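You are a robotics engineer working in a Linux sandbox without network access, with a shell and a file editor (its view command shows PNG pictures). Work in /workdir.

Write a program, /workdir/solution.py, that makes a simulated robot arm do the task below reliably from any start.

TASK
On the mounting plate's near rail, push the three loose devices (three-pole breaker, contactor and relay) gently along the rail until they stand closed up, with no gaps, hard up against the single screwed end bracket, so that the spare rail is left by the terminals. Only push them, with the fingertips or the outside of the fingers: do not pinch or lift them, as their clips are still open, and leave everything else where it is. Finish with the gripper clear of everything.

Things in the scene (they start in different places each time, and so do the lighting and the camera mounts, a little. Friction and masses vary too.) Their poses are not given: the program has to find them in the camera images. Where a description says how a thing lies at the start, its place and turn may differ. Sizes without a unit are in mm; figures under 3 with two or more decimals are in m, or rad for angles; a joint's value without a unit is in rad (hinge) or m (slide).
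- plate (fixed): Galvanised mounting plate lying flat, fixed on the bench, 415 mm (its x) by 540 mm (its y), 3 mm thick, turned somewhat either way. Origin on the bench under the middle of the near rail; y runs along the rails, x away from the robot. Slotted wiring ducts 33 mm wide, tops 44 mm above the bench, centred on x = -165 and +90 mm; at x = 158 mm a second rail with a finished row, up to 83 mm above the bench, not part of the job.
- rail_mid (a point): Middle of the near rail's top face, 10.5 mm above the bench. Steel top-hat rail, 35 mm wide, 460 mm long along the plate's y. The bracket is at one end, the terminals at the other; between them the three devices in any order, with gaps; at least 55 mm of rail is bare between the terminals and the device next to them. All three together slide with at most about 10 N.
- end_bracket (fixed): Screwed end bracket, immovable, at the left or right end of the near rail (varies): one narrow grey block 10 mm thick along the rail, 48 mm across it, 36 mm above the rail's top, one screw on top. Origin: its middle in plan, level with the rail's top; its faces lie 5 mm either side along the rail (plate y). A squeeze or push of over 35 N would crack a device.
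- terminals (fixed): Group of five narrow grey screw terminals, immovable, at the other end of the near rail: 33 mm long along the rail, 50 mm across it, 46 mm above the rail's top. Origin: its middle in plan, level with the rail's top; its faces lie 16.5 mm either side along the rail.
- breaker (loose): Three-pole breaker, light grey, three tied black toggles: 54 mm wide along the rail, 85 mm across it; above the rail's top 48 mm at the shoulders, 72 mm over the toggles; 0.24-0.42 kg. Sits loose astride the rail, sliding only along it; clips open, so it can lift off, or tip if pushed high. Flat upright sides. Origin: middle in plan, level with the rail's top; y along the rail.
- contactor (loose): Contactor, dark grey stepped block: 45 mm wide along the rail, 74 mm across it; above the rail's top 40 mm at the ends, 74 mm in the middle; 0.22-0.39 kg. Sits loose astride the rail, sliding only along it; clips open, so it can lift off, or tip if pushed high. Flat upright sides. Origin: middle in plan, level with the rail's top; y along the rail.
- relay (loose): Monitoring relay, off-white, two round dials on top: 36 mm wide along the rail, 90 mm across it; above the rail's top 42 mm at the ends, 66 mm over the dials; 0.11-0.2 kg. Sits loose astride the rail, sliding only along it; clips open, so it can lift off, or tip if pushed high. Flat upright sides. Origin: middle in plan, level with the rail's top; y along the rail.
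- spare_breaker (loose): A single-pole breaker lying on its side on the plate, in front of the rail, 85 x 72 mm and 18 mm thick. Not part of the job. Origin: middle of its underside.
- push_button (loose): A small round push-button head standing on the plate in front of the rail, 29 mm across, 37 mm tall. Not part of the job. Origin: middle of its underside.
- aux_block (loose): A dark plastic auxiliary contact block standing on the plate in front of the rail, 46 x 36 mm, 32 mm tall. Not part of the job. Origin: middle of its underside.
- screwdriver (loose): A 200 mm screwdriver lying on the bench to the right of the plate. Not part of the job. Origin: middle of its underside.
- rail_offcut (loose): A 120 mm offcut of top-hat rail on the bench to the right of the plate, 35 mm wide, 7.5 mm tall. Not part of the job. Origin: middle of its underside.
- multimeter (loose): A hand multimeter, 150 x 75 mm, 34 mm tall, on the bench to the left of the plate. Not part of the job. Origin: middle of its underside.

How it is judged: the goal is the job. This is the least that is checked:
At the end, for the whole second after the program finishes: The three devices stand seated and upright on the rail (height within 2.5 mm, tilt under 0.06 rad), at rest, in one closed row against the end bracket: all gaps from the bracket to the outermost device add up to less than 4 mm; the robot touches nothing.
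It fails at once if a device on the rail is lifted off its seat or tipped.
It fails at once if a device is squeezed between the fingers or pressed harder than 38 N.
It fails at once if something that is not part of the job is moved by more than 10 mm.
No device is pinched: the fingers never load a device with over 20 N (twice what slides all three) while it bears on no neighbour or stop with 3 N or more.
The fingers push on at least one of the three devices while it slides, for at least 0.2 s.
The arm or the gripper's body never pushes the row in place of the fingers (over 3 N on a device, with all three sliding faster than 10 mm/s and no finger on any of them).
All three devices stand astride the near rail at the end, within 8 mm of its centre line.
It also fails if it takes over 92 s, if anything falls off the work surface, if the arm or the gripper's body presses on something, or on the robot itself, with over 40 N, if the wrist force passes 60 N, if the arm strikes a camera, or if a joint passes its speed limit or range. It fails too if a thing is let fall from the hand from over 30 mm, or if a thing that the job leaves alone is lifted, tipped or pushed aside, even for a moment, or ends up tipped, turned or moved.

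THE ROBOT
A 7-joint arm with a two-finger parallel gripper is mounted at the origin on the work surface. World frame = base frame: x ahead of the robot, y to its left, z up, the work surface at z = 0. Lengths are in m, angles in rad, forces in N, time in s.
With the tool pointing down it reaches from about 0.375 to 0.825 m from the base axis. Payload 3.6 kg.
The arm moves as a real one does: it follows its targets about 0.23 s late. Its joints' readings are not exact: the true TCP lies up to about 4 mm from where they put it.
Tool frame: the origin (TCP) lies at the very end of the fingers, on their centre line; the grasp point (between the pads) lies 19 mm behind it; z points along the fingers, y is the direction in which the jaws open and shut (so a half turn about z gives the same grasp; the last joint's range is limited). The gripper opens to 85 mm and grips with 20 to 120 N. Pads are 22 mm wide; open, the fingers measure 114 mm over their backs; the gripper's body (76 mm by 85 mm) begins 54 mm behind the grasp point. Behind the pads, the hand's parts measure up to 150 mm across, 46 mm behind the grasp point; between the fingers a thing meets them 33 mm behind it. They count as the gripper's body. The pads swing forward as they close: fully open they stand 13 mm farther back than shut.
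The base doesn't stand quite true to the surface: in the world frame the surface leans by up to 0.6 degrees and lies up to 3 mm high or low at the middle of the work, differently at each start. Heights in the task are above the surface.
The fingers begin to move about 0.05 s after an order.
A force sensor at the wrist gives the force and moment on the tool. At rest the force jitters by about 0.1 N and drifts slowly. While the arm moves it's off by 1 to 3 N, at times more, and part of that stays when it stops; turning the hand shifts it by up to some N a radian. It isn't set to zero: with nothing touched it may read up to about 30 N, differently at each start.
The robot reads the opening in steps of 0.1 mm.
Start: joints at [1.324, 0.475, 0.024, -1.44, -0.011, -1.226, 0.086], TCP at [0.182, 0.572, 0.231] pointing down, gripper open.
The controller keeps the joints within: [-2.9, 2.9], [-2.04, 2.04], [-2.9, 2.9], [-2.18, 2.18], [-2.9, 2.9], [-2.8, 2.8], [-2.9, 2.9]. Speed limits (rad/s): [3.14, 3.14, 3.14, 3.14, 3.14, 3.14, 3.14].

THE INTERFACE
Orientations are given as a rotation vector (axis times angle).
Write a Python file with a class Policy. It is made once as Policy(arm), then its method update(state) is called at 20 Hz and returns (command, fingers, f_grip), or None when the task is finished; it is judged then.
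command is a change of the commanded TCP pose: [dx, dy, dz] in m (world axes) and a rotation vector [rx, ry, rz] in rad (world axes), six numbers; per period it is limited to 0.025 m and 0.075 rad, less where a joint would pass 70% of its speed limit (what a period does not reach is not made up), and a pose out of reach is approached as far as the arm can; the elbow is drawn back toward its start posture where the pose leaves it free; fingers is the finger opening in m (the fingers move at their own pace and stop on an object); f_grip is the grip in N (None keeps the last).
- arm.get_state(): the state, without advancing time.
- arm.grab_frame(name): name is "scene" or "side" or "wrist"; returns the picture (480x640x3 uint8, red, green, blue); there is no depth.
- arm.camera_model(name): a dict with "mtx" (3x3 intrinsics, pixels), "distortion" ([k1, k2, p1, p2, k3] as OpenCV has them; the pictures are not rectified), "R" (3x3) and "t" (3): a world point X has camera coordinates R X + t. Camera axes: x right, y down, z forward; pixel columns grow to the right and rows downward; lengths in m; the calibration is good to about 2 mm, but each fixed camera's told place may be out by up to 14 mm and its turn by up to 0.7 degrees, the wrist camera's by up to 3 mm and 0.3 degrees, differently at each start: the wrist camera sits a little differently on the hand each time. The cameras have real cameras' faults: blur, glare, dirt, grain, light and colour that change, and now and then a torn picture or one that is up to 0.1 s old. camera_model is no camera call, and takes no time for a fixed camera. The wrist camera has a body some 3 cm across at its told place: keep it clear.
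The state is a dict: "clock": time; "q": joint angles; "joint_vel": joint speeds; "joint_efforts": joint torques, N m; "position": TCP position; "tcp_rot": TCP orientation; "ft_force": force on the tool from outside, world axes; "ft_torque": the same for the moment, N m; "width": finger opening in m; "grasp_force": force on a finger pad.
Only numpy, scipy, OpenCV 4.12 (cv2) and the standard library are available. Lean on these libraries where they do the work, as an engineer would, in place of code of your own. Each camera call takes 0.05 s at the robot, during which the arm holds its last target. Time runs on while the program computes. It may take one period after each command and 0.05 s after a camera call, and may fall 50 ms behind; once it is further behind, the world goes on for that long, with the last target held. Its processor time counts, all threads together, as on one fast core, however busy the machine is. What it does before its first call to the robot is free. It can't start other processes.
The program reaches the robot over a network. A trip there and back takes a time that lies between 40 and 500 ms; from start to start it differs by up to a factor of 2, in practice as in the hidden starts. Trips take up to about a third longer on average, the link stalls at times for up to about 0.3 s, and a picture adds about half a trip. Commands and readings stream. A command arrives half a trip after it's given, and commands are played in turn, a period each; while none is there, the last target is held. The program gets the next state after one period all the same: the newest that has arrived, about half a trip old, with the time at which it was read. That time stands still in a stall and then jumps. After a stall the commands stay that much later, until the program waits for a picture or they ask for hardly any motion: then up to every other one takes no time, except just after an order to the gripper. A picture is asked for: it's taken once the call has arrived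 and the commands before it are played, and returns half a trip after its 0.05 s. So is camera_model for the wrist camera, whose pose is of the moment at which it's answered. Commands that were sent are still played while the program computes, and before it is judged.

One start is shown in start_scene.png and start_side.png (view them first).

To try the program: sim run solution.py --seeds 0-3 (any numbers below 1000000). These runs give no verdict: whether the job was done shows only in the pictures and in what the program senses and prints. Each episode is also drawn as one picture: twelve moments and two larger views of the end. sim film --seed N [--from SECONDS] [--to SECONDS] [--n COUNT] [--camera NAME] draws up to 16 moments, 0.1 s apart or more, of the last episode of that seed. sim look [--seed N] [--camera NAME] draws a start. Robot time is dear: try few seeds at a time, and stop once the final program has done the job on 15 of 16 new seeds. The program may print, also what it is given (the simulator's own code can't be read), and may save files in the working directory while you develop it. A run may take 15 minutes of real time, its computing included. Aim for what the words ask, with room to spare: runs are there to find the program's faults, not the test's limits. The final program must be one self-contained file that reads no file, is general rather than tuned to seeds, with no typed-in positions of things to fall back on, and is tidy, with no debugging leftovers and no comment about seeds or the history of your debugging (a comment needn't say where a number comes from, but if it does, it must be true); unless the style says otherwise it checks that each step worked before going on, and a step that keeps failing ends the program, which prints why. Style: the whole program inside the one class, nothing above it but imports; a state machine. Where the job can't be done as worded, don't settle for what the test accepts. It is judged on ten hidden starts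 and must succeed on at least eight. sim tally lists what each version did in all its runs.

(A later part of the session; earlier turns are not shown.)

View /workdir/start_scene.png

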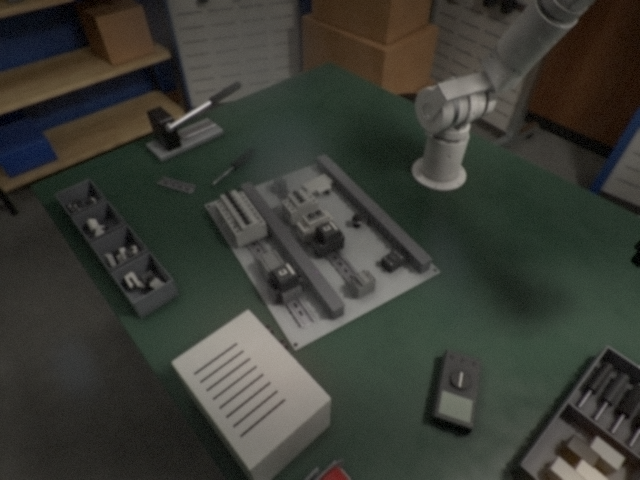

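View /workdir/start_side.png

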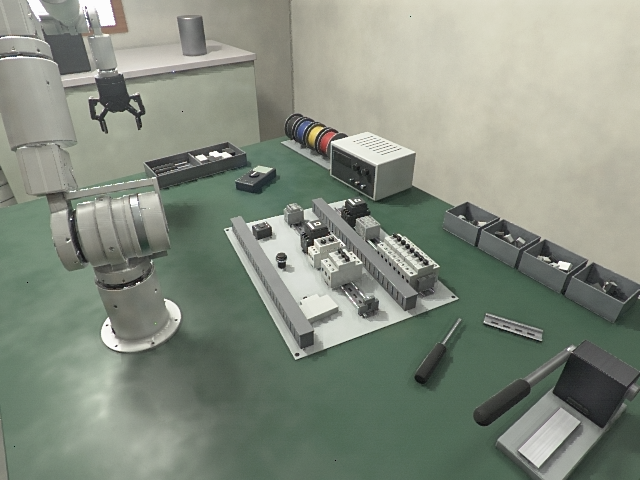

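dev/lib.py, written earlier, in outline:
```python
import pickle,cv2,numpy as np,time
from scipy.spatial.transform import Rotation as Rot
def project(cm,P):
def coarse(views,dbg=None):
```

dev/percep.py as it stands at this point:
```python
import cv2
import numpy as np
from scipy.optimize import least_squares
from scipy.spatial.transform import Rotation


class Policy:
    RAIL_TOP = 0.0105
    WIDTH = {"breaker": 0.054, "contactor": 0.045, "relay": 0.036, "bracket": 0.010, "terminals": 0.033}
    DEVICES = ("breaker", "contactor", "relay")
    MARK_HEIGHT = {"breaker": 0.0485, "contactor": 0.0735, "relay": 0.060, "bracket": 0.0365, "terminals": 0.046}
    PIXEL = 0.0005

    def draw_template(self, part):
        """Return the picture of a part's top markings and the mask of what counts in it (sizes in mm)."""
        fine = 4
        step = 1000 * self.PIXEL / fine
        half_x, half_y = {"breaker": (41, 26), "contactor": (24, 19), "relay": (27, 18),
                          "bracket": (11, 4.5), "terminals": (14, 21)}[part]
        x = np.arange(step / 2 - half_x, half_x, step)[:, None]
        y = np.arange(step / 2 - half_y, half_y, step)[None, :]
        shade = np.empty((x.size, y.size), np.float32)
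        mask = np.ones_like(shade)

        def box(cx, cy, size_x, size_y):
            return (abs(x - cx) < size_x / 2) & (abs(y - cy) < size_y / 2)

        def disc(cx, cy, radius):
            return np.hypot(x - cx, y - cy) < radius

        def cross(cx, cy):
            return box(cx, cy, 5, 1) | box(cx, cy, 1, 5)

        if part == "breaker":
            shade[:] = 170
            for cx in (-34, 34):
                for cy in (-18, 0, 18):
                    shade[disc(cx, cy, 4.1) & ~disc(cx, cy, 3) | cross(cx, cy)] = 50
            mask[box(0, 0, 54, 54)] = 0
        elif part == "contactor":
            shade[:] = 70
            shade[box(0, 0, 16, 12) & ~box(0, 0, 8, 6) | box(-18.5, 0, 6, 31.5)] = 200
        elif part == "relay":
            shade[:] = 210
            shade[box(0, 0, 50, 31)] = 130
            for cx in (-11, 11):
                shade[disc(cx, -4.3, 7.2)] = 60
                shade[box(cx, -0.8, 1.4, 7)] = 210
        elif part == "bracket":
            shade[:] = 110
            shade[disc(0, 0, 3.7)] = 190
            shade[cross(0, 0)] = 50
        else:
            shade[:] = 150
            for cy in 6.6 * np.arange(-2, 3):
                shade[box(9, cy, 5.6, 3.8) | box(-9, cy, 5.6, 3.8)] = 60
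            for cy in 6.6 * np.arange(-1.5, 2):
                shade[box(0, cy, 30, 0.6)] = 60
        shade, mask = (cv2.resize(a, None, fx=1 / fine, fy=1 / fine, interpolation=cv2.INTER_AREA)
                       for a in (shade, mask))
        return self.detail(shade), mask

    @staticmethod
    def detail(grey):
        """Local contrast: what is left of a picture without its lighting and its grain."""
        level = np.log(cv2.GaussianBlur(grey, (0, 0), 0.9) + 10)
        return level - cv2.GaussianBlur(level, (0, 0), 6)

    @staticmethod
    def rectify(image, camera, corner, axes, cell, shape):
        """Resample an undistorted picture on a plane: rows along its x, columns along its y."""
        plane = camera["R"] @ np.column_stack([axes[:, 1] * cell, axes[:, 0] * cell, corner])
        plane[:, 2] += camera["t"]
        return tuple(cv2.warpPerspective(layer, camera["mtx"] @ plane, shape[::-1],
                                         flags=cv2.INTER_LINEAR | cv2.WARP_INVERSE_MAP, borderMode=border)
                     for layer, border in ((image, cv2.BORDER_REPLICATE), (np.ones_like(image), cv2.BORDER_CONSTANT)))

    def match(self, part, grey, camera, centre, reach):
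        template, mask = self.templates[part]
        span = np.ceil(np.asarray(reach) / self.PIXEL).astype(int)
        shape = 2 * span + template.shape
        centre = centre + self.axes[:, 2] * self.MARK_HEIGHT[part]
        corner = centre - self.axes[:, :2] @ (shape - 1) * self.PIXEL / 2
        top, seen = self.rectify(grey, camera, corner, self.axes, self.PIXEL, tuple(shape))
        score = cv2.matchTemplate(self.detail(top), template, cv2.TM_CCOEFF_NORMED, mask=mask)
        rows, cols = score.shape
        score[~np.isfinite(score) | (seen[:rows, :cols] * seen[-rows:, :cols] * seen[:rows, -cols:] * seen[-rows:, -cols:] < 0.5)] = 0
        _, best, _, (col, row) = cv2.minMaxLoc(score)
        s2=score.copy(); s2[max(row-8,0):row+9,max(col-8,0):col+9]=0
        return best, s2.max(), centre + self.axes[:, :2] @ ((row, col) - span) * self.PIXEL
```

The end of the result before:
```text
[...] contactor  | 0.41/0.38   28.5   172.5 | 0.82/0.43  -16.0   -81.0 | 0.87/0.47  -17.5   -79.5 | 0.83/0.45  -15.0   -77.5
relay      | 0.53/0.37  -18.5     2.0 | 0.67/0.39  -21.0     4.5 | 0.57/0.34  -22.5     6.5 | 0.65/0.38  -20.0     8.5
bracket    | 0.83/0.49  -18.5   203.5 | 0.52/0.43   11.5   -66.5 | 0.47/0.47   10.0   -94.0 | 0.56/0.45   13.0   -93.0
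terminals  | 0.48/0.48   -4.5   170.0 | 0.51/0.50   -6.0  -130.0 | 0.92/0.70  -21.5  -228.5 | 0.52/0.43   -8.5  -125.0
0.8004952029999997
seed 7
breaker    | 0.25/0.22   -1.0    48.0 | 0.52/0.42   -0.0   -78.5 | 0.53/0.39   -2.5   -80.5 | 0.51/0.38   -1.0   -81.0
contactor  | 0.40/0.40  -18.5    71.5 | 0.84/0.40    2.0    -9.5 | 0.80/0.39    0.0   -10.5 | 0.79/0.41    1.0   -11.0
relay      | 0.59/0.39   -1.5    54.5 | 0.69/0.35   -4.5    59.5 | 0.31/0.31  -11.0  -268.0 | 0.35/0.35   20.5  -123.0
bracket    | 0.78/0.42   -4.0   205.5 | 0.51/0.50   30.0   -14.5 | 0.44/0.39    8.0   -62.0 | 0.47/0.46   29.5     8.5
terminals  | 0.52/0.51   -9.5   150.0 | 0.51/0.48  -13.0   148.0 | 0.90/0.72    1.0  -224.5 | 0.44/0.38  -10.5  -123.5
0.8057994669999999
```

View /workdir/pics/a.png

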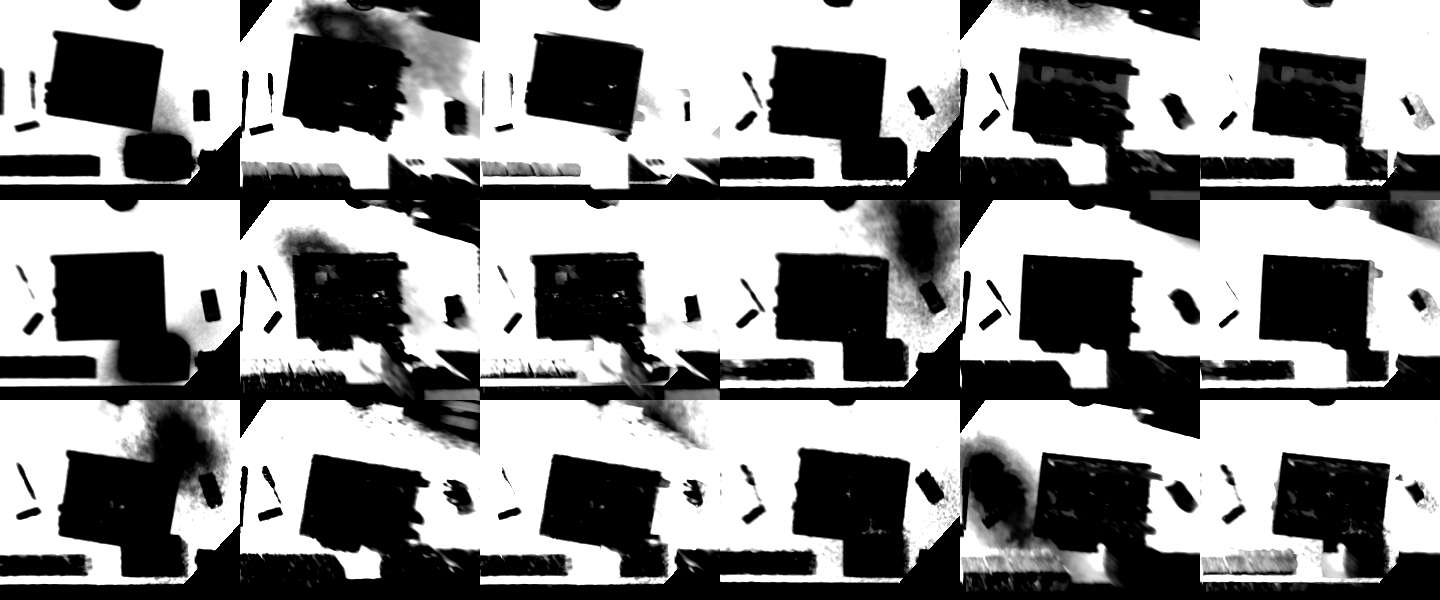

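```bash
cd /workdir; cat > dev/t2.py <<'E'
from lib import *
from percep import Policy
from scipy.optimize import least_squares
P=Policy();P.templates={p:P.draw_template(p) for p in P.WIDTH};parts=list(P.WIDTH)
TH=dict(breaker=.45,contactor=.6,relay=.5,bracket=.62,terminals=.7)
crops={p:[] for p in parts};obs=[]
for s in range(2,8):
    r=pickle.load(open(f'data/d{s}.pkl','rb'));b=coarse([(x[1],x[2]) for x in r[:2]]);P.axes=Rot.from_euler('z',b[3]).as_matrix();o=np.array([b[1],b[2],.0105])
    for k,x in enumerate(r[2:]):
        g=cv2.undistort(cv2.cvtColor(x[1],cv2.COLOR_RGB2GRAY).astype(np.float32),x[2]['mtx'],x[2]['distortion'])
        for p in parts:
            sc,s2,pt=P.match(p,g,x[2],o,(.04,.27))
            if sc>TH[p] and (s,k,p)!=(2,0,'breaker'):
                c=-x[2]['R'].T@x[2]['t']
                obs.append((s-2,parts.index(p),P.axes.T@(c-o),P.axes.T@(pt-c),P.axes.T@x[2]['R'].T,k))
                c=ortho(x[1],x[2],pt,P.axes,-(np.arange(-450,450)+.5)/1e4,-(np.arange(-300,300)+.5)/1e4,0.).mean(2); crops[p].append(c/c.mean()*110)
im=np.hstack([np.mean(crops[p],0)[:,(0 if p=='breaker' else 100):(600 if p=='breaker' else 500)] for p in parts]);cv2.imwrite('pics/a.png',np.clip(im,0,255).astype(np.uint8))
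def res(v):
    dx=v[:5];dh=v[5:10];S=v[10:].reshape(6,-1);out=[]
    for s,p,c,d,Rc,k in obs:
        w=S[s];y=w[p];X=np.array([w[5]+w[6]*y+dx[p],y,w[7]+w[8]*y+P.MARK_HEIGHT[parts[p]]+dh[p]]);c=c+Rc@w[9:12]
        out+=list((c+d*(X[2]-c[2])/d[2]-X)[:2]/.0005)
    return np.r_[out,dx[[0,3,4]]/.0005,dh/.002,S[:,9:].ravel()/.002,S[:,8]/.007]
f=least_squares(res,np.zeros(10+72));print(parts,f.x[:10]*1000);print(f.x[10:].reshape(6,-1).round(4)*1000);e=f.fun[:2*len(obs)].reshape(-1,2)*.5;print(e.std(0),abs(e).max(0))
E
python3 dev/t2.py
```

View /workdir/pics/a.png

```text
['breaker', 'contactor', 'relay', 'bracket', 'terminals'] [-0.1574  3.6703 -0.9412 -0.025   0.1824 -0.28   -0.8701  0.2877  0.704   0.1584]
[[ -19.5   57.1  -91.7 -240.4  188.1   -6.7   13.4   -0.8    7.8   -1.2   -1.5   -0.4]
 [ -66.9   95.     5.8  217.5 -211.3   -6.3    2.3   -0.9    1.6   -1.     1.1   -0. ]
 [ -50.9   14.6  102.8 -210.1  218.8   -1.6   -8.1    1.3   -3.3   -0.9    2.     0.2]
 [  82.    -6.3  -75.2  212.5 -216.   -11.5    8.5   -1.5   10.    -2.     2.9    0.1]
 [  73.5  -78.6    5.9  204.5 -226.1  -20.     7.4    3.6    1.7   -1.6    0.7   -0.2]
 [ -80.3  -10.8   56.6  203.8 -226.    -1.5   -9.8    1.3   20.2    0.7   -0.5    0.1]]
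[0.8415 0.3895] [2.2955 1.5233]
```

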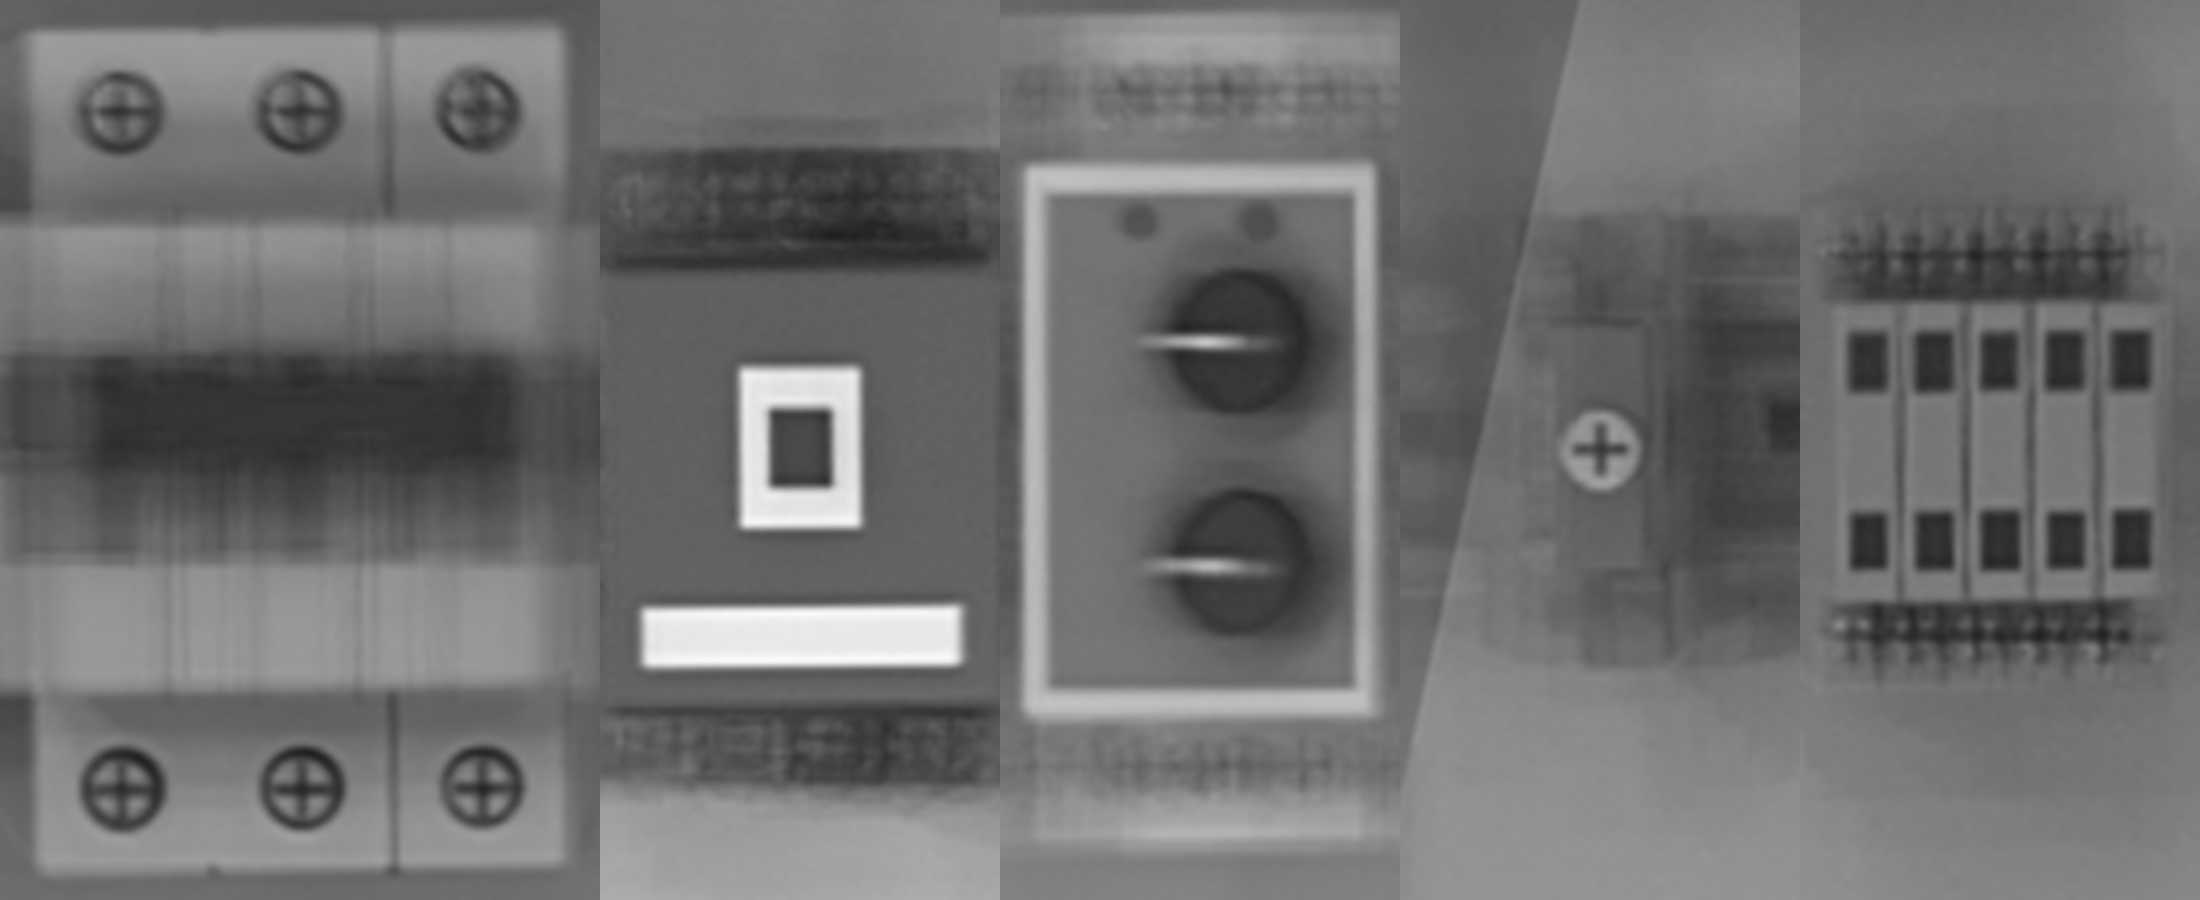

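```bash
cd /workdir; cat > solution.py <<'E'
import cv2
import numpy as np
from scipy.optimize import least_squares
from scipy.spatial.transform import Rotation


class Policy:
    """Close up three devices on a rail against its end bracket, pushing with the shut fingertips.

    FIND_PLATE -> SURVEY -> HOVER -> LOWER -> PUSH -> SEAT -> WITHDRAW -> INSPECT -> DONE

    Each state is a generator that yields one command per period and returns the name of the next state.
    A state whose check fails is tried again; one that keeps failing leads to FAILED.
    The rail frame has its origin on the rail's top face, y along the rail and z up. Units: m, rad, N, s.
    """

    PERIOD = 0.05
    TIME_LIMIT = 92.0
    TRIES = 3

    PLATE_SIZE = (0.415, 0.540)
    RAIL_TOP = 0.0105
    RAIL_LENGTH = 0.460
    DEVICES = ("breaker", "contactor", "relay")
    WIDTH = {"breaker": 0.054, "contactor": 0.045, "relay": 0.036, "terminals": 0.033, "bracket": 0.010}

    # Parts are recognised by the markings on their tops: height above the rail, and least correlation.
    MARK_HEIGHT = {"breaker": 0.0482, "contactor": 0.0727, "relay": 0.0603, "terminals": 0.0462, "bracket": 0.0372}
    MIN_SCORE = {"breaker": 0.42, "contactor": 0.55, "relay": 0.45, "terminals": 0.60, "bracket": 0.50}
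    PIXEL = 0.0005
    CAMERA_HEIGHT = 0.30
    STATIONS = (0.19, 0.07, -0.07, -0.19)

    # The hand leans back so that only the fingertips meet the device, and meet it low.
    LEAN = np.radians(20)
    TIP_AHEAD = 0.011 * np.cos(LEAN)
    HAND_BEHIND = 0.035
    PUSH_HEIGHT = 0.009
    HOVER_HEIGHT = 0.115
    OPEN = 0.085
    GRIP = 20.0

    # Forces arrive late, so the last stretch before the bracket is covered at a creep.
    PUSH_SPEED = 0.025
    CREEP_SPEED = 0.001
    CREEP_RANGE = 0.005
    TOUCH_FORCE = 6.0
    JAM_FORCE = 15.0
    SEAT_RISE = 5.0
    CLOSED_GAP = 0.0025

    def __init__(self, arm):
        self.arm = arm
        self.states = {"FIND_PLATE": self.find_plate, "SURVEY": self.survey, "HOVER": self.hover,
                       "LOWER": self.lower, "PUSH": self.push, "SEAT": self.seat,
                       "WITHDRAW": self.withdraw, "INSPECT": self.inspect}
        self.phase = "FIND_PLATE"
        self.steps = self.find_plate()
        self.failures = dict.fromkeys(self.states, 0)
        self.templates = {part: self.draw_template(part) for part in self.WIDTH}
        self.state = None
        self.target = self.target_rot = None    # commanded TCP pose
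        self.fingers = self.OPEN
        self.lens = self.mount = None           # wrist camera: intrinsics, and told pose in the tool frame
        self.mount_error = np.zeros(6)
        self.origin = self.axes = None          # rail frame
        self.views = []
        self.place = {}                         # each part's y on the rail
        self.way = None                         # +1 or -1: toward the bracket along y
        self.force_zero = None
        self.sliding_force = 0.0
        self.seated = False

    def update(self, state):
        self.state = state
        if self.target is None:
            self.target, self.target_rot = self.tool_pose()
        while self.phase in self.states:
            try:
                return next(self.steps), self.fingers, self.GRIP
            except StopIteration as finished:
                self.phase = finished.value
                if self.phase in self.states:
                    self.steps = self.states[self.phase]()
        return None

    def retry(self, reason, phase=None):
        """Report a failed check and name the state that follows it."""
        self.failures[self.phase] += 1
        if self.failures[self.phase] >= self.TRIES:
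            print(f"Giving up in {self.phase}: {reason}.")
            return "FAILED"
        print(f"{self.phase}: {reason}; trying again.")
        return phase or self.phase

    # ---------------------------------------------------------------- states

    def find_plate(self):
        """Place the rail roughly, from the plate's outline in the two fixed cameras."""
        if self.mount is None:
            self.lens = self.arm.camera_model("wrist")
            position, rot = self.tool_pose()
            self.mount = (rot.inv().apply(-self.lens["R"].T @ self.lens["t"] - position),
                          rot.inv() * Rotation.from_matrix(self.lens["R"].T))
        contrast, centre, yaw = self.plate_pose(
            [(self.arm.grab_frame(name), self.arm.camera_model(name)) for name in ("scene", "side")])
        yield np.zeros(6)
        if contrast < 0.3:
            return self.retry("the plate is not seen")
        self.origin = np.append(centre, self.RAIL_TOP)
        self.axes = Rotation.from_euler("z", yaw).as_matrix()
        return "SURVEY"

    def survey(self):
        """Look down on the rail from several places and find everything on it."""
        attempt = self.failures["SURVEY"]
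        across = (-0.005, -0.055, 0.020)[attempt]
        for y in self.STATIONS[::(-1) ** attempt]:
            yield from self.look_from(across, y)
        fault = self.search_parts() or self.measure_parts() or self.check_layout()
        return self.retry(fault) if fault else "HOVER"

    def hover(self):
        """Take up the pushing posture over the bare rail; a look from there shows up the camera's mounting error."""
        if self.state["clock"] > self.TIME_LIMIT - 20 - self.travel_left() / self.PUSH_SPEED:
            print("Giving up in HOVER: too little time is left for a push.")
            return "FAILED"
        self.fingers = 0.0
        height = self.HOVER_HEIGHT + 0.02 * self.failures["HOVER"]
        yield from self.travel(self.on_rail(self.entry(), height), self.posture(self.way * np.pi / 2, self.LEAN))
        if self.state["width"] > 0.003:
            return self.retry("the fingers have not shut")
        if self.views:
            self.views.append(self.take_view())
            fault = self.measure_parts() or self.check_layout()
            if fault:
                self.views.pop()
                return self.retry(fault)
        return "LOWER"

    def lower(self):
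        """Bring the fingertips down between the terminals and the outermost device."""
        self.views = []
        self.seated = False
        self.force_zero = yield from self.mean_force()

        def touching():
            return np.linalg.norm(self.force()) > self.TOUCH_FORCE

        for height, speed in ((0.085, 0.08), (0.022, 0.04), (self.PUSH_HEIGHT, 0.01)):
            if not (yield from self.move(self.on_rail(self.entry(), height), speed, stop=touching)):
                break
        else:
            yield from self.settle(stop=touching)
        if touching():
            print("LOWER: the fingers met something on the way down.")
            return "WITHDRAW"
        self.force_zero = yield from self.mean_force()
        return "PUSH"

    def push(self):
        """Slide the devices to just short of where the closed row must end."""
        def jammed():
            return np.linalg.norm(self.force()) > self.JAM_FORCE

        goal = self.on_rail(self.closed_stop() - self.way * self.CREEP_RANGE, self.PUSH_HEIGHT)
        if (yield from self.move(goal, self.PUSH_SPEED, stop=jammed, ramp=1.0)):
            self.sliding_force = self.resistance()
            yield from self.settle(stop=jammed)
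        if jammed():
            print("PUSH: the row resists before it reaches the bracket.")
            return "WITHDRAW"
        return "SEAT"

    def seat(self):
        """Creep on until the force rises clearly above that of sliding: the row then bears on the bracket."""
        limit = np.clip(self.sliding_force + self.SEAT_RISE, 11.0, self.JAM_FORCE)
        goal = self.on_rail(self.closed_stop() + self.way * 2 * self.CREEP_RANGE, self.PUSH_HEIGHT)
        yield from self.move(goal, self.CREEP_SPEED,
                             stop=lambda: self.resistance() > limit or self.state["clock"] > self.TIME_LIMIT - 6)
        self.seated = self.resistance() > limit
        if not self.seated:
            print("SEAT: the bracket was not felt.")
        return "WITHDRAW"

    def withdraw(self):
        """Back off the device, so as not to drag it upward, then rise clear."""
        y, height = self.in_rail_frame(self.state["position"])[1:]
        y -= self.way * np.clip(self.way * (y - self.entry()), 0, 0.012)
        yield from self.move(self.on_rail(y, height), 0.05, ramp=0.1)
        yield from self.move(self.on_rail(y, self.HOVER_HEIGHT), 0.15)
        return "INSPECT"

    def inspect(self):
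        """Measure the row against the bracket, and push again if it is not closed."""
        if self.state["clock"] > self.TIME_LIMIT - 8:
            yield from self.settle()
            print(f"No time is left to inspect the row; the bracket was {'' if self.seated else 'not '}felt.")
            return "DONE" if self.seated else "FAILED"
        attempt = self.failures["INSPECT"]
        self.fingers = self.OPEN
        yield from self.look_from(-0.005 - 0.025 * attempt, self.place["bracket"] - self.way * 0.07)
        view = self.views.pop()
        found = {"bracket": self.sight("bracket", view, self.place["bracket"], (0.005, 0.008))}
        for part in self.DEVICES:
            found[part] = self.sight(part, view, 0, (0.005, self.RAIL_LENGTH / 2))
        missing = [part for part, sighting in found.items() if sighting is None]
        if missing:
            return self.retry(f"the {missing[0]} is not seen on the rail")
        self.place.update({part: self.in_rail_frame(point)[1] for part, (_, point) in found.items()})
        gaps = self.travel_left()
        if self.seated and abs(gaps) < self.CLOSED_GAP:
            print(f"Done: the row bears on the bracket; its gaps measure {1000 * gaps:.1f} mm in all.")
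            return "DONE"
        return self.retry(f"the row is not confirmed closed (gaps of {1000 * gaps:.1f} mm)",
                          "INSPECT" if self.seated and attempt == 0 else "HOVER")

    # ---------------------------------------------------------------- layout of the rail

    def on_rail(self, y, height, across=0.0):
        return self.origin + self.axes @ (across, y, height)

    def in_rail_frame(self, point):
        return self.axes.T @ (point - self.origin)

    def face(self, part, side):
        """The y of a part's face toward the bracket (side +1) or toward the terminals (side -1)."""
        return self.place[part] + side * self.way * self.WIDTH[part] / 2

    def outermost(self):
        return min(self.DEVICES, key=lambda part: self.way * self.place[part])

    def entry_room(self):
        """The length of bare rail by the terminals, less what the leaning fingers take up."""
        bare = self.way * (self.face(self.outermost(), -1) - self.face("terminals", 1))
        return bare - self.TIP_AHEAD - self.HAND_BEHIND

    def entry(self):
        """The y at which the TCP goes down."""
        return self.face(self.outermost(), -1) - self.way * (self.TIP_AHEAD + min(self.entry_room() / 2, 0.015))

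    def closed_stop(self):
        """The y of the TCP when the fingertips hold the closed row against the bracket."""
        row = sum(self.WIDTH[part] for part in self.DEVICES)
        return self.face("bracket", -1) - self.way * (row + self.TIP_AHEAD)

    def travel_left(self):
        """The sum of the gaps from the bracket to the outermost device."""
        return self.way * (self.closed_stop() - self.face(self.outermost(), -1)) + self.TIP_AHEAD

    def check_layout(self):
        """Return what makes the measured layout impossible to work on, or None."""
        order = sorted(self.place, key=lambda part: self.way * self.place[part])
        if (order[0], order[-1]) != ("terminals", "bracket"):
            return "the devices are not all between the terminals and the bracket"
        for first, second in zip(order, order[1:]):
            if self.way * (self.face(second, -1) - self.face(first, 1)) < -0.003:
                return f"the {first} and the {second} seem to overlap"
        if self.entry_room() < 0.006:
            return "there is no room for the fingers by the terminals"
        return None

    # ---------------------------------------------------------------- motion and force

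    def tool_pose(self):
        return np.array(self.state["position"]), Rotation.from_rotvec(np.array(self.state["tcp_rot"]))

    def posture(self, turn, lean):
        """Tool pointing down, its x turned from the rail frame's x, the fingertips leading that way by the lean."""
        yaw = np.arctan2(self.axes[1, 0], self.axes[0, 0])
        return Rotation.from_euler("ZXY", (yaw + turn, np.pi, lean))

    def force(self):
        return self.state["ft_force"] - self.force_zero

    def resistance(self):
        return -self.way * self.axes[:, 1] @ self.force()

    def mean_force(self):
        readings = []
        for _ in range(4):
            yield np.zeros(6)
            readings.append(self.state["ft_force"])
        return np.mean(readings, axis=0)

    def move(self, goal, speed, rot=None, stop=lambda: False, ramp=0.4):
        """Command a straight move with eased ends; return False if stop() cut it short."""
        shift = goal - self.target
        turn = np.zeros(3) if rot is None else (rot * self.target_rot.inv()).as_rotvec()
        duration = max(np.linalg.norm(shift) / speed, np.linalg.norm(turn) / 1.1, self.PERIOD)
        profile = np.convolve(np.ones(int(np.ceil(duration / self.PERIOD))), np.ones(round(ramp / self.PERIOD)))
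        for share in profile / profile.sum():
            if stop():
                return False
            self.target = self.target + share * shift
            self.target_rot = Rotation.from_rotvec(share * turn) * self.target_rot
            yield share * np.concatenate([shift, turn])
        return True

    def settle(self, stop=lambda: False):
        """Hold the target until the readings show the arm at rest."""
        start = since = self.state["clock"]
        anchor = self.state["position"]
        while self.state["clock"] < min(max(since + 0.2, start + 0.7), start + 3) and not stop():
            yield np.zeros(6)
            if np.linalg.norm(self.state["position"] - anchor) > 0.0003:
                since, anchor = self.state["clock"], self.state["position"]

    def travel(self, goal, rot):
        """Move through free space and come to rest; the readings then tell where the target really is."""
        yield from self.move(goal, 0.30, rot)
        yield from self.settle()
        self.target, self.target_rot = self.tool_pose()

    def look_from(self, across, y):
        """Put the wrist camera above a point by the rail and add its picture to the views."""
        rot = self.posture(0, 0)
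        yield from self.travel(self.on_rail(y, self.CAMERA_HEIGHT, across) - rot.apply(self.mount[0]), rot)
        self.views.append(self.take_view())

    # ---------------------------------------------------------------- vision

    @staticmethod
    def rectify(image, camera, corner, axes, cell, shape):
        """Resample an undistorted picture on a plane, rows along x and columns along y; also say what is in view."""
        plane = camera["R"] @ np.column_stack([axes[:, 1] * cell, axes[:, 0] * cell, corner])
        plane[:, 2] += camera["t"]
        warp = dict(M=camera["mtx"] @ plane, dsize=(int(shape[1]), int(shape[0])),
                    flags=cv2.INTER_LINEAR | cv2.WARP_INVERSE_MAP)
        return (cv2.warpPerspective(image, borderMode=cv2.BORDER_REPLICATE, **warp),
                cv2.warpPerspective(np.ones(image.shape, np.uint8), **warp) > 0)

    def plate_pose(self, pictures):
        """Find the grey rectangle on the green bench: return its contrast, its centre and its turn."""
        cell, corner, shape = 0.005, np.array([0.0, -0.65, 0.003]), (230, 260)
        bench = np.zeros(shape, np.float32)
        for image, camera in pictures:
            colour = cv2.undistort(image, camera["mtx"], camera["distortion"]).astype(np.float32)
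            colour = cv2.GaussianBlur(colour, (0, 0), 1.2) + 4
            green, seen = self.rectify(np.log(colour[..., 1] / colour[..., 0]), camera, corner, np.eye(3), cell, shape)
            low, high = np.percentile(green[seen], (15, 75))
            bench[seen] = np.maximum(bench, np.clip(2 * (green - low) / (high - low + 1e-6) - 0.4, 0, 1))[seen]
        grid = np.arange(-76, 77) * cell
        x, y = grid[:, None], grid[None, :]
        candidates = []
        for yaw in np.radians(np.arange(-40, 41)):
            outside = np.maximum(abs(x * np.cos(yaw) + y * np.sin(yaw)) - self.PLATE_SIZE[0] / 2,
                                 abs(y * np.cos(yaw) - x * np.sin(yaw)) - self.PLATE_SIZE[1] / 2)
            around, rim = (0 < outside) & (outside < 0.03), (-0.04 < outside) & (outside <= 0)
            outline = (around / around.sum() - rim / rim.sum()).astype(np.float32)
            _, contrast, _, (col, row) = cv2.minMaxLoc(cv2.matchTemplate(bench, outline, cv2.TM_CCORR))
            candidates.append((contrast, corner[:2] + cell * np.array([row, col]) + grid[-1], yaw))
        return max(candidates, key=lambda candidate: candidate[0])

    def take_view(self):
        """An undistorted grey wrist picture, with the pose of the resting tool."""
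        grey = cv2.cvtColor(self.arm.grab_frame("wrist"), cv2.COLOR_RGB2GRAY).astype(np.float32)
        return cv2.undistort(grey, self.lens["mtx"], self.lens["distortion"]), self.tool_pose()

    def wrist_camera(self, pose, mount_error):
        position, rot = pose
        to_camera = (rot * self.mount[1] * Rotation.from_rotvec(mount_error[3:])).as_matrix().T
        centre = position + rot.apply(self.mount[0] + mount_error[:3])
        return {"mtx": self.lens["mtx"], "R": to_camera, "t": -to_camera @ centre}

    @staticmethod
    def project(camera, point):
        pixel = camera["mtx"] @ (camera["R"] @ point + camera["t"])
        return pixel[:2] / pixel[2]

    @staticmethod
    def detail(grey):
        """Local contrast: what is left of a picture without its lighting and its grain."""
        level = np.log(cv2.GaussianBlur(grey, (0, 0), 0.9) + 10)
        return level - cv2.GaussianBlur(level, (0, 0), 6)

    def draw_template(self, part):
        """Draw the markings on a part's top, in mm about its origin; return them and the mask of what counts."""
        fine = 4
        step = 1000 * self.PIXEL / fine
        half_x, half_y = {"breaker": (41, 26), "contactor": (20, 19), "relay": (27, 18),
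                          "terminals": (14, 21), "bracket": (11, 4.5)}[part]
        x = np.arange(step / 2 - half_x, half_x, step)[:, None]
        y = np.arange(step / 2 - half_y, half_y, step)[None, :]
        shade = np.empty((x.size, y.size), np.float32)
        mask = np.ones_like(shade)

        def box(cx, cy, size_x, size_y):
            return (abs(x - cx) < size_x / 2) & (abs(y - cy) < size_y / 2)

        def disc(cx, cy, radius):
            return np.hypot(x - cx, y - cy) < radius

        def cross(cx, cy):
            return box(cx, cy, 5.5, 1) | box(cx, cy, 1, 5.5)

        if part == "breaker":       # six ringed screws on the shoulders
            shade[:] = 170
            for cx in (-34, 34):
                for cy in (-18, 0, 18):
                    shade[disc(cx, cy, 4.2)] = 55
                    shade[disc(cx, cy, 3.1) & ~cross(cx, cy)] = 135
            mask[box(0, 0, 54, 54)] = 0
        elif part == "contactor":   # white window and white label
            shade[:] = 70
            shade[box(4, 0, 16, 12) & ~box(4, 0, 8, 6) | box(-14.8, 0, 6, 32)] = 200
        elif part == "relay":       # framed panel with two dials
            shade[:] = 210
            shade[box(0, 0, 50, 31)] = 130
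            shade[disc(11, -4, 7.2) | disc(-11, -4, 7.2)] = 60
            mask[box(11, -1, 3, 16) | box(-11, -1, 3, 16)] = 0
        elif part == "terminals":   # five strips with two dark windows each
            shade[:] = 150
            for cy in 6.6 * np.arange(-2, 3):
                shade[box(9, cy, 5.8, 3.8) | box(-9, cy, 5.8, 3.8)] = 60
            for cy in 6.6 * np.arange(-1.5, 2):
                shade[box(0, cy, 30, 0.6)] = 60
        else:                       # one bright screw
            shade[:] = 110
            shade[disc(0, 0, 3.9)] = 190
            shade[cross(0, 0)] = 50
        shade, mask = (cv2.resize(layer, None, fx=1 / fine, fy=1 / fine, interpolation=cv2.INTER_AREA)
                       for layer in (shade, mask))
        return self.detail(shade), mask

    def sight(self, part, view, y, reach):
        """Look for a part within reach (across, along) of a place on the rail: (score, world point) or None."""
        grey, pose = view
        template, mask = self.templates[part]
        camera = self.wrist_camera(pose, self.mount_error)
        span = np.round(np.array(reach) / self.PIXEL).astype(int)
        shape = 2 * span + template.shape
        centre = self.on_rail(y, self.MARK_HEIGHT[part])
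        corner = centre - self.axes[:, :2] @ (shape - 1) * self.PIXEL / 2
        top, seen = self.rectify(grey, camera, corner, self.axes, self.PIXEL, shape)
        score = cv2.matchTemplate(self.detail(top), template, cv2.TM_CCOEFF_NORMED, mask=mask)
        rows, cols = score.shape
        whole = seen[:rows, :cols] & seen[-rows:, :cols] & seen[:rows, -cols:] & seen[-rows:, -cols:]
        score[~(whole & (abs(score) <= 1))] = 0
        _, best, _, (col, row) = cv2.minMaxLoc(score)
        point = centre + self.axes[:, :2] @ ((row, col) - span) * self.PIXEL
        # At the picture's edge a repeating pattern can match one pitch off.
        margin = self.axes[:, 1] * (self.WIDTH[part] / 2 + 0.02)
        pixels = np.array([self.project(camera, point + side * margin) for side in (-1, 1)])
        inside = np.all((pixels > 0) & (pixels < grey.shape[::-1]))
        return (best, point) if inside and best > self.MIN_SCORE[part] else None

    def best_sighting(self, part, y, reach):
        sightings = filter(None, (self.sight(part, view, y, reach) for view in self.views))
        return max(sightings, key=lambda sighting: sighting[0], default=(0, None))[1]

    def search_parts(self):
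        """Find every part roughly and lay the rail frame through them; return what went wrong, or None."""
        points = {}
        for part in (*self.DEVICES, "terminals"):
            points[part] = self.best_sighting(part, 0, (0.045, self.RAIL_LENGTH / 2 + 0.04))
            if points[part] is None:
                return f"no picture shows the {part}"
        across, along, _ = np.transpose([self.in_rail_frame(point) for point in points.values()])
        slant, offset = np.polyfit(along, across, 1)
        if abs(slant) > 0.1 or max(abs(offset + slant * along - across)) > 0.005:
            return "the parts do not lie along the rail"
        self.origin, self.axes = self.adjusted_frame(offset, 0, 0, -slant)
        self.place = {part: self.in_rail_frame(point)[1] for part, point in points.items()}
        self.way = np.sign(self.place["contactor"] - self.place["terminals"])
        far_end = self.face("terminals", -1) + self.way * self.RAIL_LENGTH
        bracket = self.best_sighting("bracket", far_end - self.way * 0.025, (0.008, 0.03))
        if bracket is None:
            return "no picture shows the bracket"
        self.place["bracket"] = self.in_rail_frame(bracket)[1]
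        return None

    def adjusted_frame(self, across, up, slope, turn):
        return self.on_rail(0, up, across), self.axes @ Rotation.from_rotvec((slope, 0, turn)).as_matrix()

    def measure_parts(self):
        """Fit the parts' places, the rail and the camera's mounting to all views; return what went wrong, or None."""
        parts = list(self.place)
        sightings = []
        for index, view in enumerate(self.views):
            camera = self.wrist_camera(view[1], self.mount_error)
            for part in parts:
                sighting = self.sight(part, view, self.place[part], (0.008, 0.009))
                if sighting:
                    sightings.append((index, part, self.project(camera, sighting[1])))

        def residuals(values):
            """Errors in the pictures, in pixels, then the mounting error and the rail's slope over their spreads."""
            origin, axes = self.adjusted_frame(*values[6:10])
            cameras = [self.wrist_camera(pose, values[:6]) for _, pose in self.views]
            marks = {part: origin + axes @ (0, y, self.MARK_HEIGHT[part]) for part, y in zip(parts, values[10:])}
            errors = [self.project(cameras[index], marks[part]) - pixel for index, part, pixel in sightings]
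            return np.concatenate([*errors, values[:3] / 0.003, values[3:6] / 0.006, [axes[2, 1] / 0.008]])

        fit = least_squares(residuals, np.append(np.zeros(10), list(self.place.values())),
                            loss="soft_l1", x_scale=0.002, max_nfev=30)
        misfit = np.linalg.norm(fit.fun[:2 * len(sightings)].reshape(-1, 2), axis=1)
        agreeing = [part for (_, part, _), error in zip(sightings, misfit) if error < 2.5]
        for part in parts:
            if agreeing.count(part) < 2:
                return f"no two pictures agree on the {part}"
        self.mount_error = fit.x[:6]
        self.origin, self.axes = self.adjusted_frame(*fit.x[6:10])
        self.place = dict(zip(parts, fit.x[10:]))
        return None
E
cat > dev/wrap.txt <<'E'


import pickle
Base = Policy
_ls = least_squares
def least_squares(*a, **k):
    f = _ls(*a, **k); e=np.linalg.norm(f.fun[:-7].reshape(-1,2),axis=1)
    print(' fit n',len(e),'rms %.2f max %.2f'%(np.sqrt((e**2).mean()),e.max()),'mount',(f.x[:6]*1000).round(1),'rail',(f.x[6:10]*1000).round(1))
    return f
class Arm:
    def __init__(s,a): s.a=a; s.rec=[]
    def grab_frame(s,n):
        im=s.a.grab_frame(n); s.rec.append((n,im,None if n=='wrist' else s.a.camera_model(n),s.p.state,s.p.phase)); return im
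    def camera_model(s,n): return s.a.camera_model(n)
class Policy(Base):
    def __init__(s, arm):
        super().__init__(Arm(arm)); s.arm.p=s; s.log=[]; s.tl=[]; s.last=None; s.info={}
    def update(s, st):
        r = super().update(st)
        if s.phase!=s.last:
            s.last=s.phase; s.tl.append('%s %.1f'%(s.phase,st['clock']))
            if s.phase=='LOWER':
                s.stop=s.closed_stop(); s.first=s.face(s.outermost(),-1)-s.way*s.TIP_AHEAD
                print(' way',s.way,{k:round(float(v)*1000,1) for k,v in s.place.items()},'room %.0f travel %.0f'%(s.entry_room()*1e3,s.travel_left()*1e3),'origin',s.origin.round(4),'yaw %.1f'%np.degrees(np.arcsin(s.axes[1,0])),'slope %.1f'%(s.axes[2,1]*1e3))
                s.info=dict(place=dict(s.place),first=s.way*(s.first-s.stop)*1e3)
        if s.force_zero is not None:
            p=s.in_rail_frame(st['position']); t=s.in_rail_frame(s.target); f=s.axes.T@s.force()
            s.log.append((st['clock'],list(s.states).index(s.phase) if s.phase in s.states else 9,p[0]*1e3,s.way*(p[1]-s.stop)*1e3,p[2]*1e3,s.way*(t[1]-s.stop)*1e3,t[2]*1e3,f[0],s.resistance(),f[2],*st['ft_torque'],*st['q']))
        if r is None:
            print(' ',' '.join(s.tl)); L=np.array(s.log); tag=int(abs(s.arm.rec[0][3]['ft_force'][0])*1000)
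            if len(L):
                k=L[:,8].argmax(); P=L[L[:,1]==4]
                print('  peak %.1f N at %.2f mm; sliding %.1f; push max fx/fy/fz'%(L[k,8],L[k,3],s.sliding_force),abs(P[:,7:10]).max(0).round(1) if len(P) else None,'lower max %.1f'%np.linalg.norm(L[L[:,1]==3][:,7:10],axis=1).max(),'qmax',abs(L[:,13:]).max(0).round(2))
            print('  TAG',tag)
            pickle.dump(dict(log=L,rec=s.arm.rec,lens=s.lens,mount=(s.mount[0],s.mount[1].as_matrix()),info=s.info),open('/workdir/data/r%d.pkl'%tag,'wb'))
        return r
E
cat > dev/touch.txt <<'E'
    def lower(s):
        r = yield from Base.lower(s)
        if r=='PUSH':
            yield from s.move(s.on_rail(s.entry(),-0.006),0.0015,stop=lambda: s.force()[2]>3)
            print('  TOUCH at',s.in_rail_frame(s.state['position'])[2]*1e3,s.force())
            yield from s.move(s.on_rail(s.entry(),s.PUSH_HEIGHT),0.03,ramp=.1)
            yield from s.settle()
        return r
E
cat > dev/run.sh <<'E'
cd /workdir; cat solution.py dev/wrap.txt $2 > dev/dbg.py; sim run dev/dbg.py --seeds $1 | tee dev/last.txt
awk '/^seed [0-9]+:/{s=$2+0} /TAG/{print "mv data/r"$2".pkl data/run"s".pkl"}' dev/last.txt | sh
E
cat > dev/t3.py <<'E'
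from lib import *
exec(open('solution.py').read()+open('dev/wrap.txt').read())
for s in range(2,8):
    r=pickle.load(open(f'data/d{s}.pkl','rb'));P=Base(None);t=time.process_time()
    c,o,yaw=P.plate_pose([(x[1],x[2]) for x in r[:2]]);P.origin=np.r_[o,.0105];P.axes=Rot.from_euler('z',yaw).as_matrix()
    P.lens=r[2][2];P.mount=(np.zeros(3),Rot.identity())
    P.views=[(cv2.undistort(cv2.cvtColor(x[1],cv2.COLOR_RGB2GRAY).astype(np.float32),x[2]['mtx'],x[2]['distortion']),(-x[2]['R'].T@x[2]['t'],Rot.from_matrix(x[2]['R'].T))) for x in r[2:]+[r[2],r[4]]]
    print(s,round(c,2),o,P.search_parts() or P.measure_parts() or P.check_layout(),{k:round(float(v)*1e3,1) for k,v in P.place.items()},time.process_time()-t)
    print({p:[round((P.sight(p,v,P.place[p],(.008,.009)) or [0])[0],2) for v in P.views[:4]] for p in P.place})
E
python3 dev/t3.py; python3 -c "import matplotlib; print('mpl')"
```

```text
 fit n 15 rms 0.64 max 1.52 mount [-1.  -1.4 -0.3  0.1 -2.3  5.3] rail [ 1.5 -0.7 12.8 -1. ]
2 0.77 [ 0.455 -0.08 ] None {'breaker': -19.0, 'contactor': 57.9, 'relay': -91.2, 'terminals': 188.3, 'bracket': -240.4} 1.5358782359999998
{'breaker': [0, 0.86, 0.7, 0.81], 'contactor': [0.94, 0.94, 0, 0], 'relay': [0, 0.74, 0.65, 0.71], 'terminals': [0.81, 0, 0, 0], 'bracket': [0, 0, 0.8, 0]}
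 fit n 12 rms 0.45 max 1.11 mount [-1.   0.9  0.  -0.3 -2.   5.7] rail [-1.5 -0.8  2.1 -1.9]
3 0.71 [ 0.525 -0.06 ] no two pictures agree on the relay {'breaker': -67.5, 'contactor': 94.0, 'relay': 5.0, 'terminals': -212.0, 'bracket': 216.5} 1.5186869680000004
{'breaker': [0, 0.76, 0.69, 0.71], 'contactor': [0.92, 0.91, 0, 0], 'relay': [0, 0.63, 0, 0], 'terminals': [0, 0, 0.9, 0], 'bracket': [0.73, 0, 0, 0]}
 fit n 12 rms 0.36 max 0.84 mount [-0.9  1.2  0.  -2.6 -2.   6.1] rail [-1.1  0.7 -2.   0.9]
4 0.76 [ 0.565 -0.005] no two pictures agree on the contactor {'breaker': -51.5, 'contactor': 14.0, 'relay': 102.0, 'terminals': 218.0, 'bracket': -211.0} 1.4413248470000006
{'breaker': [0, 0.77, 0.81, 0.76], 'contactor': [0, 0.95, 0, 0], 'relay': [0.66, 0.69, 0, 0], 'terminals': [0.92, 0, 0, 0], 'bracket': [0, 0, 0.67, 0]}
 fit n 12 rms 0.67 max 1.23 mount [-1.6  2.1  0.1 -2.5 -2.8  6.8] rail [-3.5 -1.6 10.6  0. ]
5 0.77 [ 0.525 -0.055] no two pictures agree on the contactor {'breaker': 79.5, 'contactor': -8.0, 'relay': -76.0, 'terminals': -217.0, 'bracket': 210.0} 1.5003749929999994
{'breaker': [0.82, 0.73, 0, 0], 'contactor': [0, 0.93, 0, 0], 'relay': [0, 0.7, 0.59, 0.69], 'terminals': [0, 0, 0.88, 0], 'bracket': [0.75, 0, 0, 0]}
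 fit n 12 rms 0.34 max 0.89 mount [-1.5  0.1 -0.2 -0.6 -2.4  9.1] rail [ 0.8  3.6  2.7 -3.9]
6 0.77 [ 0.545 -0.03 ] no two pictures agree on the relay {'breaker': 73.0, 'contactor': -79.0, 'relay': 5.0, 'terminals': -228.5, 'bracket': 203.5} 1.5104291909999992
{'breaker': [0.59, 0.71, 0, 0], 'contactor': [0, 0.92, 0.95, 0.91], 'relay': [0, 0.69, 0, 0], 'terminals': [0, 0, 0.91, 0], 'bracket': [0.86, 0, 0, 0]}
 fit n 12 rms 1.03 max 2.29 mount [ 0.2 -0.7 -0.1 -1.9 -2.7 12.3] rail [ 0.7  3.7 24.6 -9.8]
7 0.72 [0.545 0.055] no two pictures agree on the contactor {'breaker': -79.0, 'contactor': -9.5, 'relay': 59.0, 'terminals': -224.5, 'bracket': 205.0} 1.5057758149999998
{'breaker': [0, 0.75, 0.75, 0.77], 'contactor': [0, 0.91, 0, 0], 'relay': [0.65, 0.69, 0, 0], 'terminals': [0, 0, 0.92, 0], 'bracket': [0.79, 0, 0, 0]}
Traceback (most recent call last):
  File "<string>", line 1, in <module>
    import matplotlib; print('mpl')
    ^^^^^^^^^^^^^^^^^
ModuleNotFoundError: No module named 'matplotlib'
```

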